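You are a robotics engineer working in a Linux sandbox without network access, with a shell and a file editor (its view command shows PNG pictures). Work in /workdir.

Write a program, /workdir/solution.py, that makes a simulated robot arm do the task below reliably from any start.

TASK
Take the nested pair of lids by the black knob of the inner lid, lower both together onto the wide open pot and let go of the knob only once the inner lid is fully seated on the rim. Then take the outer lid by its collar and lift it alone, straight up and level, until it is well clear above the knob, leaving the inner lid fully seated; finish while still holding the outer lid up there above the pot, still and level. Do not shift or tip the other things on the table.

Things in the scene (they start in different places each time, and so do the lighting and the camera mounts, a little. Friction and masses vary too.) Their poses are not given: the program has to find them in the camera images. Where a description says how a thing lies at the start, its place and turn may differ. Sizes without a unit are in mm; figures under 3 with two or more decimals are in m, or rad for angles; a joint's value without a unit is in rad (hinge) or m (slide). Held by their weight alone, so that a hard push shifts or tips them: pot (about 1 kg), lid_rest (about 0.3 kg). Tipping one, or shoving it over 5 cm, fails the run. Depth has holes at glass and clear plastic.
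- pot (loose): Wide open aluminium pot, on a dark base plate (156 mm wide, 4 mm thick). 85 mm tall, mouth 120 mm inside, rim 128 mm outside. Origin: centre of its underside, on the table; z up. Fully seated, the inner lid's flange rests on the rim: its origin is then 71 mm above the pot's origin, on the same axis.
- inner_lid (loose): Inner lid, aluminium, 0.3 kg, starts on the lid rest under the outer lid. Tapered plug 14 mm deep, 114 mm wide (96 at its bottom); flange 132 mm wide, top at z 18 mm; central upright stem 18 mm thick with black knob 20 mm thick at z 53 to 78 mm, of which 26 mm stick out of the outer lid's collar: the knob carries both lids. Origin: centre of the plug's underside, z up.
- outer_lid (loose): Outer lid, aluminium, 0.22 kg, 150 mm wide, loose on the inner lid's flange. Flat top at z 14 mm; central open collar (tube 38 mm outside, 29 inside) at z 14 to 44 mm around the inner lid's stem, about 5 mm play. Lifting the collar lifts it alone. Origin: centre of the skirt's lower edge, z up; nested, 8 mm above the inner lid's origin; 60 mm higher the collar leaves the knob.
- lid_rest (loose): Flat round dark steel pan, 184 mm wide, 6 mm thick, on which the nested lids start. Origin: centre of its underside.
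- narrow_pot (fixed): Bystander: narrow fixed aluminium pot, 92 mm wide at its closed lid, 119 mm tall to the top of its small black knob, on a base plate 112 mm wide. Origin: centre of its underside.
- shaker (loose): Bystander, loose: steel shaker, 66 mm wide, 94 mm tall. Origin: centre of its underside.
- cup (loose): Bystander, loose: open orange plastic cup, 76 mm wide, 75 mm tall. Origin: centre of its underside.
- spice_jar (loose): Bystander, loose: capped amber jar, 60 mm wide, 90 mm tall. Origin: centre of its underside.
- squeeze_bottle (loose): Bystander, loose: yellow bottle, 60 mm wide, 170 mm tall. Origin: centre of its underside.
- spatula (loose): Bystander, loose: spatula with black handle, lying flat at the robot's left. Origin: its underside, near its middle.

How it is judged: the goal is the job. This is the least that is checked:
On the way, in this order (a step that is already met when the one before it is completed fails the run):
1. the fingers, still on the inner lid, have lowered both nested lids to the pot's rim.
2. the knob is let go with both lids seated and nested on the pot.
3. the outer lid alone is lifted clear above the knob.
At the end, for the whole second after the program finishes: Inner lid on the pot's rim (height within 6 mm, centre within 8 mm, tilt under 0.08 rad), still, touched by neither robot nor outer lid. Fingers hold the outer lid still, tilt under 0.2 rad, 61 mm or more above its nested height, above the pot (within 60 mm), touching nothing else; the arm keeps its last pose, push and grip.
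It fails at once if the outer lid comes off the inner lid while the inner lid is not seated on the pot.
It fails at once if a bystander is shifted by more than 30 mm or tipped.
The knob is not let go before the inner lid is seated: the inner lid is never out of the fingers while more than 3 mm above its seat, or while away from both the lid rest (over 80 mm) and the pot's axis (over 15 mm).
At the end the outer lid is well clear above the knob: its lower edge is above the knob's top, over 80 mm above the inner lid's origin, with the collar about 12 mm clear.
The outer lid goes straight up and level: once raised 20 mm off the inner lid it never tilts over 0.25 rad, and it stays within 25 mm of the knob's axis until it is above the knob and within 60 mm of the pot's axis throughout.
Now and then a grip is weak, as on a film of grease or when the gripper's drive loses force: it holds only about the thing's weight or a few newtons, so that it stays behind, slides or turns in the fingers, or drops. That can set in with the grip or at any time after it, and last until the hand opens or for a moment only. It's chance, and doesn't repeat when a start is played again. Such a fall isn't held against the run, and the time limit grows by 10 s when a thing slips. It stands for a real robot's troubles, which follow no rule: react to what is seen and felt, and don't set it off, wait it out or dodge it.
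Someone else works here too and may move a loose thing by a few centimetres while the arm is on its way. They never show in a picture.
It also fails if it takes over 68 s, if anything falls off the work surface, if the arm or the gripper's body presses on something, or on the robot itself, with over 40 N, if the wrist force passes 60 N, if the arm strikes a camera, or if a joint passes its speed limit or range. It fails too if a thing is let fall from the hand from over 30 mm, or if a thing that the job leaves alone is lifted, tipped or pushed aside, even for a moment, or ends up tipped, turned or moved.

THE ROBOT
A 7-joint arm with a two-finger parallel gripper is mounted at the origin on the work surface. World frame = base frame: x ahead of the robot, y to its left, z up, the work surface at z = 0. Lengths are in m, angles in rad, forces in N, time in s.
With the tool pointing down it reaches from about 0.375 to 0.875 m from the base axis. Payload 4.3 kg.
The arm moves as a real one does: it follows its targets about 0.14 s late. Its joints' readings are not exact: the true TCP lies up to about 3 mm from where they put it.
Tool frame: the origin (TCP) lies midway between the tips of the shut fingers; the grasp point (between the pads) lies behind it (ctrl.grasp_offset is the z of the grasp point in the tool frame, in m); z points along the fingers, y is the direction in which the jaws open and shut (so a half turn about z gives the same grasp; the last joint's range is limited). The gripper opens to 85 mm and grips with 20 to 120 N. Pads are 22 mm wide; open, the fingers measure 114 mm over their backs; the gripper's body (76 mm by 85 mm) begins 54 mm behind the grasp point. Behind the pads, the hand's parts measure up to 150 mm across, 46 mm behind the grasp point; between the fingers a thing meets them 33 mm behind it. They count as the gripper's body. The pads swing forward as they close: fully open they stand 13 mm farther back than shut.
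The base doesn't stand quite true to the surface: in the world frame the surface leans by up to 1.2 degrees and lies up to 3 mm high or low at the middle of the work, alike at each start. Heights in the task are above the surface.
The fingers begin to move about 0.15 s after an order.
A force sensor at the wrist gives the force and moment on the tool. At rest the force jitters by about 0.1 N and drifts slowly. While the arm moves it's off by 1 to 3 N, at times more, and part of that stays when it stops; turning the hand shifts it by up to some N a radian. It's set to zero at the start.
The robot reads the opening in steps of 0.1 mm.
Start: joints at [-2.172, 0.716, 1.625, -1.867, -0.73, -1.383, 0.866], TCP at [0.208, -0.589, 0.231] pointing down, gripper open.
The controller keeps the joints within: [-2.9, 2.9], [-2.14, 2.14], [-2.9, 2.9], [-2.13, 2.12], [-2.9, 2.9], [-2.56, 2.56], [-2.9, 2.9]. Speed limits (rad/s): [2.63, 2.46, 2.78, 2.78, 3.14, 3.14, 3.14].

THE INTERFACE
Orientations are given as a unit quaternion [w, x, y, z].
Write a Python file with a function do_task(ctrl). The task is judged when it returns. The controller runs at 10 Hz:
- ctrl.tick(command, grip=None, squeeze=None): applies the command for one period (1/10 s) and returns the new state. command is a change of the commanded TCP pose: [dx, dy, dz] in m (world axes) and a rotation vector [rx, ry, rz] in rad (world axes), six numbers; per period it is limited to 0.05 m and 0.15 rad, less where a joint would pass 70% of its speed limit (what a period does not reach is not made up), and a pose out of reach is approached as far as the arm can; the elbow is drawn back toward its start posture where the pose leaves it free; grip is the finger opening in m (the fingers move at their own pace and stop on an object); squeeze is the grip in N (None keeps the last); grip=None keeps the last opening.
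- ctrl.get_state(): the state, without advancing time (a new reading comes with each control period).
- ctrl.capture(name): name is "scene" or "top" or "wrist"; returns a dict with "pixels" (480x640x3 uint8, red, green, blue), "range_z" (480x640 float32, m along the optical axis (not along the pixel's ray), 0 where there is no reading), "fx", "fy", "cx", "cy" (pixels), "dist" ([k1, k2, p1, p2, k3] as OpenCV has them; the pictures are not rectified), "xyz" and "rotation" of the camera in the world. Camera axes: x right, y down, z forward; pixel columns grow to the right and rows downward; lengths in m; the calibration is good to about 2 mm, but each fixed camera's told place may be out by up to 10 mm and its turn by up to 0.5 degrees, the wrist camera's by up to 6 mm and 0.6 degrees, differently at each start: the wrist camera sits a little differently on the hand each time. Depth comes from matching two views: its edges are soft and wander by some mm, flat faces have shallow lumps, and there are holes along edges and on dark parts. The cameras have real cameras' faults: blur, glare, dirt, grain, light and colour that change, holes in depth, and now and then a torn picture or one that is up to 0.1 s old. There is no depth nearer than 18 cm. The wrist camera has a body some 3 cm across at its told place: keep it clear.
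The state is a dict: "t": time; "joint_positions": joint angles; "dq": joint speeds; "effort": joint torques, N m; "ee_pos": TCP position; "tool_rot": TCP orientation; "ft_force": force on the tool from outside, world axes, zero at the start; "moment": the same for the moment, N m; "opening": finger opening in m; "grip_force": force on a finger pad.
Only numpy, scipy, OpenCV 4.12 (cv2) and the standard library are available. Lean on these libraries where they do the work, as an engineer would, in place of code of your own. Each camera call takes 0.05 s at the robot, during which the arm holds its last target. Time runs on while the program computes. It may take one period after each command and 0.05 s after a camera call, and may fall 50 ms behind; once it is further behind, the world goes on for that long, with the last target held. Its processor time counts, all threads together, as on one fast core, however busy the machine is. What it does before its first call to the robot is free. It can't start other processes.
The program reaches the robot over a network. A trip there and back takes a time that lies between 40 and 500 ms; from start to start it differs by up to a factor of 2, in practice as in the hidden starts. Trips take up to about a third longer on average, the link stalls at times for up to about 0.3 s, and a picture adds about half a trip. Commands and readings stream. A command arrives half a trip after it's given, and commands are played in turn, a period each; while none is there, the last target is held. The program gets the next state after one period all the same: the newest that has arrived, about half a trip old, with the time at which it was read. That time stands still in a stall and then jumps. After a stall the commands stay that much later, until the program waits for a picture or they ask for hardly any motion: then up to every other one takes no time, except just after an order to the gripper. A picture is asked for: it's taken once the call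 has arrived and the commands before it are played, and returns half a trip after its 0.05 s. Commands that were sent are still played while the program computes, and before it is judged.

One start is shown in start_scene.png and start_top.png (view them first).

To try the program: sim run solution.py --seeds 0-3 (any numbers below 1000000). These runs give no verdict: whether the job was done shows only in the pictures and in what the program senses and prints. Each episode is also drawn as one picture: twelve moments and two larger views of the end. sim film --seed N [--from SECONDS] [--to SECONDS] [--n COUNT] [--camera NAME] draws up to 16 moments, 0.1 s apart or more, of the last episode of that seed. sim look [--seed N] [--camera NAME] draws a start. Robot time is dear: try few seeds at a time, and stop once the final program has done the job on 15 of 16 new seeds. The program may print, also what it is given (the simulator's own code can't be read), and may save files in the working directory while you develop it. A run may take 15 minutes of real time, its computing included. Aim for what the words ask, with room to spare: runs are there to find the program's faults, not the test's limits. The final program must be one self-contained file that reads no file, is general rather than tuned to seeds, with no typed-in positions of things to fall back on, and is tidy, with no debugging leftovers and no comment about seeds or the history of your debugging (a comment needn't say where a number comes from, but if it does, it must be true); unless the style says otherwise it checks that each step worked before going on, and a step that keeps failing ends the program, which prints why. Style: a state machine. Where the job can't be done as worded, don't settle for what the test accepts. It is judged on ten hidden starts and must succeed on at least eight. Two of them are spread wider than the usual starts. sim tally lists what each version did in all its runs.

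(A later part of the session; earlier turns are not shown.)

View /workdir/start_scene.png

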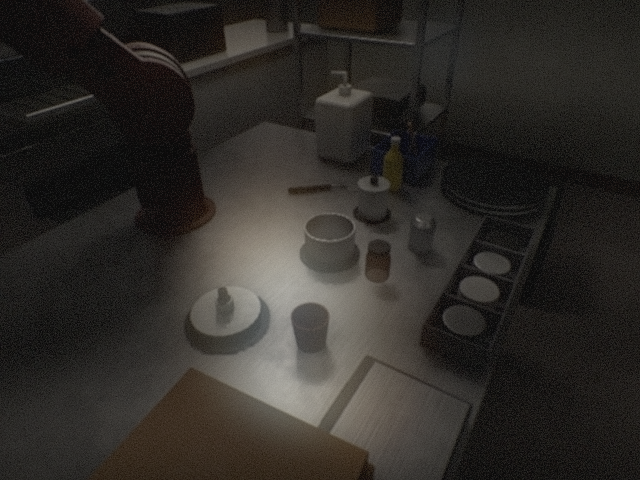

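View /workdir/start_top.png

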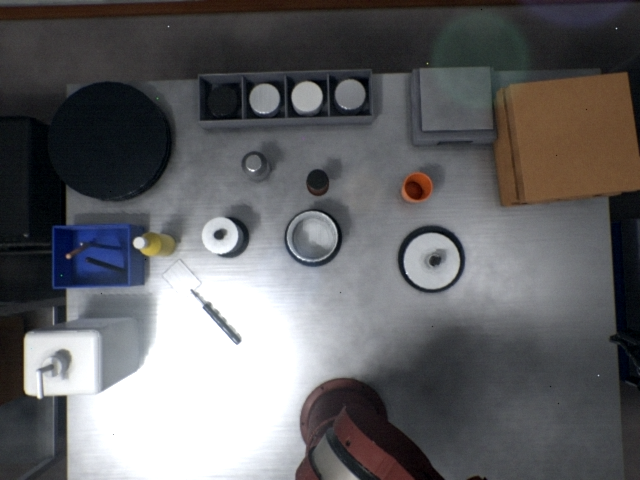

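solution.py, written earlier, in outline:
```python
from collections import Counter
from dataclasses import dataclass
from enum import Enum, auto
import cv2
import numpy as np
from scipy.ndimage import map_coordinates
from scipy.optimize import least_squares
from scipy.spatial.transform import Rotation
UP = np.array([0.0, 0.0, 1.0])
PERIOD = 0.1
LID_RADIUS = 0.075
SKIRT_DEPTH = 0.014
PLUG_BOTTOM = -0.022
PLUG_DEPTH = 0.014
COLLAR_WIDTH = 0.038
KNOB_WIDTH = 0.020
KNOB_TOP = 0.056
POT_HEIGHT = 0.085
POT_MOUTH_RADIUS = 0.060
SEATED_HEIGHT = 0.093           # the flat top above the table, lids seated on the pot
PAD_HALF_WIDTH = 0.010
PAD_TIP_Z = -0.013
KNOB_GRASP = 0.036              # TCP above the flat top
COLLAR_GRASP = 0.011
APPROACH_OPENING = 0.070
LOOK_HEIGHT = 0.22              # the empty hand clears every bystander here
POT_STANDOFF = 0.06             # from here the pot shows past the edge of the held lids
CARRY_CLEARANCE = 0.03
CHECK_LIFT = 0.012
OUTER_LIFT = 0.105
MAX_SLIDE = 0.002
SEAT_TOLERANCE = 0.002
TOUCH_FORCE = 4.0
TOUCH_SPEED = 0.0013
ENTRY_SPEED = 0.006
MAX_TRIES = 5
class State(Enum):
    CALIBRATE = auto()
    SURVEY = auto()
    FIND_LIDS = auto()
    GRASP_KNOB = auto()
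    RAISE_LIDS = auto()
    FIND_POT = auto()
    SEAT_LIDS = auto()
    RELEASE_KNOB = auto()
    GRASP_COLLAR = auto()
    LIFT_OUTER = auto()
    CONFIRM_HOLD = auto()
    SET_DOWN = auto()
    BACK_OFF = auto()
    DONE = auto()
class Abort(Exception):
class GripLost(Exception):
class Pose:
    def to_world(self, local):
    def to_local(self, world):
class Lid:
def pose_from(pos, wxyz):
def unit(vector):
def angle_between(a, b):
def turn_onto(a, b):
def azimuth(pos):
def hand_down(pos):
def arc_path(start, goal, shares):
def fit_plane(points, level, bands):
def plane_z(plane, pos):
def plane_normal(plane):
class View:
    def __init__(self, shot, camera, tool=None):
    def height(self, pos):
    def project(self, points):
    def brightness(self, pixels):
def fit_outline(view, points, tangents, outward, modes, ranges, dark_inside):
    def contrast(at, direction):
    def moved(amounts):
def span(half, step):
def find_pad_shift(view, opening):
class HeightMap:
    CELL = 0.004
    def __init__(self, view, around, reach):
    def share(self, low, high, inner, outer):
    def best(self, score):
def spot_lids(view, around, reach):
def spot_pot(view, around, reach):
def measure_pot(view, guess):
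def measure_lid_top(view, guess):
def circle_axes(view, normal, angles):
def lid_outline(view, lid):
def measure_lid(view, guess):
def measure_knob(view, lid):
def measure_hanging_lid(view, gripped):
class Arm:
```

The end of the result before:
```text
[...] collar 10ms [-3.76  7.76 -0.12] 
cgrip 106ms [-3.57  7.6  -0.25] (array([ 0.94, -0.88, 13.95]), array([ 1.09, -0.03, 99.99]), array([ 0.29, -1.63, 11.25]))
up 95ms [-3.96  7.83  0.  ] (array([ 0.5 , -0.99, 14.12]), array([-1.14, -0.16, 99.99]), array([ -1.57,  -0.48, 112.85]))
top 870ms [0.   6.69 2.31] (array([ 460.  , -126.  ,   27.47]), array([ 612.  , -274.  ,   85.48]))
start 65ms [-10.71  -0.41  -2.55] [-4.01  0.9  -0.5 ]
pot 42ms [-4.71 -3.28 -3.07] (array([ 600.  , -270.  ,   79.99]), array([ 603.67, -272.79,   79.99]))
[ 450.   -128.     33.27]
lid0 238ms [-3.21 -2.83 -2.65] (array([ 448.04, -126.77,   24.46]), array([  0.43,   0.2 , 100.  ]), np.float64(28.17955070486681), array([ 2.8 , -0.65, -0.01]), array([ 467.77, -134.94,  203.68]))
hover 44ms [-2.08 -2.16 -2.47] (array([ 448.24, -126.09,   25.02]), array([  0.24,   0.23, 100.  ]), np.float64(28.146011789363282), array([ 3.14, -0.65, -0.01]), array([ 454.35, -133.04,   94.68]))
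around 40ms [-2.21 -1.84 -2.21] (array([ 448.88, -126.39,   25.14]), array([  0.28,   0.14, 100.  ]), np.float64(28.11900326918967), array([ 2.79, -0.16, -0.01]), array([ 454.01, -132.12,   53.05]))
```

```bash
cd /workdir; cat > off2.py <<'E'
import pickle,glob,time,numpy as np,cProfile
from solution import *
import solution
np.set_printoptions(precision=2,suppress=True)
for f in sorted(glob.glob('rec_*'))[:2]:
    pics,log=pickle.load(open(f,'rb'))
    class C:
        def get_state(s): return pics[1][2]
        def capture(s,n): return s.c
    c=C(); j=Job(c); ims=[]
    for tag,shot,st,p in pics:
        c.c=shot
        if tag=='scene': continue
        v=j.look('top' if tag=='top' else 'wrist')
        if tag=='top':
            pr=cProfile.Profile(); g=pr.runcall(spot_lids,v,np.array([.55,0]),.5); pot=spot_pot(v,np.array([.55,0]),.5)
            import pstats; pstats.Stats(pr).sort_stats('tottime').print_stats(3)
        if tag=='start': j.pad_shift=find_pad_shift(v,st['opening'])
        if tag in('pot','pre','prelow'):
            m=measure_pot(v,spot_pot(v,pot,.09)); h=v.height(v.points); r=np.linalg.norm(v.points[:,:2]-m[:2],axis=1); fac=np.sum((v.points[:,:2]-m[:2])*(v.camera.pos[:2]-v.points[:,:2]),axis=1)<0
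            for lo,hi in((.02,.04),(.04,.06),(.06,.08),(.08,.09)):
                k=(h>lo)&(h<hi)&(r>.05)&(r<.07)&(fac|(lo>.07)); x=least_squares(lambda c:np.linalg.norm(v.points[k,:2]-c[:2],axis=1)-c[2],[*m[:2],.06],loss='soft_l1',f_scale=.0005); print(tag,lo,k.sum(),x.x*1e3,x.fun.std()*1e3)
        if tag=='lid0': g=spot_lids(v,g,.2)
        if tag=='released': g=v.tool.to_world([0,0,.035])
        if tag in('lid0','hover','around','released'):
            lid=measure_lid(v,g); axes,pts,t,rad=lid_outline(v,lid); a,s=fit_outline(v,pts,t,rad,[*axes,rad],[[0],[0],span(.002,.0005)],False); print(tag,a*1e3,s)
            k=measure_knob(v,lid); im=cv2.resize(shot['pixels'][...,::-1],None,fx=2,fy=2); _,rr,_=circle_axes(v,lid.normal,np.linspace(0,6.28,20))
            for x in v.project(np.vstack([pts,k+KNOB_TOP*lid.normal+.01*rr])): cv2.circle(im,tuple(np.round(x*2+.5).astype(int)),1,(0,0,255),-1)
            ims.append(im[50:850,100:1000])
    if len(ims)==4: cv2.imwrite('a.png',np.vstack([np.hstack(ims[:2]),np.hstack(ims[2:])]))
E
OMP_NUM_THREADS=1 OPENBLAS_NUM_THREADS=1 python3 off2.py | grep -v '^$'
```

View /workdir/a.png

```text
         944 function calls in 0.813 seconds
   Ordered by: internal time
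   List reduced from 54 to 3 due to restriction <3>
   ncalls  tottime  percall  cumtime  percall filename:lineno(function)
       33    0.771    0.023    0.771    0.023 {filter2D}
       33    0.012    0.000    0.793    0.024 /workdir/solution.py:262(share)
        1    0.005    0.005    0.012    0.012 /workdir/solution.py:252(__init__)
pot 0.02 629 [567.61  -5.08  58.32] 1.1363319771467
pot 0.04 757 [567.67  -5.37  58.96] 0.795335069377986
pot 0.06 923 [568.13  -5.92  59.72] 1.096036983926894
pot 0.08 1009 [568.84  -6.06  61.19] 1.1619750230034778
lid0 [ 1.21 -0.15 -1.05] 1.0
hover [ 1.32 -0.13 -1.04] 1.0
around [ 1.32 -0.2  -1.04] 0.9
pre 0.02 209 [568.58  -5.07  57.56] 1.910826219862294
pre 0.04 256 [565.63  -6.82  61.01] 1.6601746579175831
pre 0.06 450 [567.78  -5.97  59.41] 1.426350754536691
pre 0.08 572 [568.07  -5.91  60.89] 1.1531188555009024
prelow 0.02 350 [569.25  -5.34  57.29] 0.4305849370585014
prelow 0.04 426 [567.71  -6.1   59.34] 1.504222293168964
prelow 0.06 660 [567.89  -5.98  59.55] 1.2781219863717448
prelow 0.08 863 [567.7   -5.78  61.04] 1.1389448173757206
released [ 2.   -0.34 -1.42] 0.9333333333333333
         944 function calls in 0.709 seconds
   Ordered by: internal time
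   List reduced from 54 to 3 due to restriction <3>
   ncalls  tottime  percall  cumtime  percall filename:lineno(function)
       33    0.676    0.020    0.676    0.020 {filter2D}
       33    0.010    0.000    0.694    0.021 /workdir/solution.py:262(share)
        1    0.004    0.004    0.709    0.709 /workdir/solution.py:274(spot_lids)
pot 0.02 585 [ 602.84 -272.24   58.56] 0.7058978106545829
pot 0.04 685 [ 602.95 -272.29   59.1 ] 0.8097763603456086
pot 0.06 840 [ 603.24 -272.4    59.65] 1.4277211415802653
pot 0.08 970 [ 604.12 -272.53   61.2 ] 1.2257766047511356
lid0 [ 0.67 -0.09 -0.52] 0.9833333333333333
hover [ 1.17 -0.15 -0.71] 0.75
around [ 0.9   0.05 -0.81] 0.8666666666666667
```

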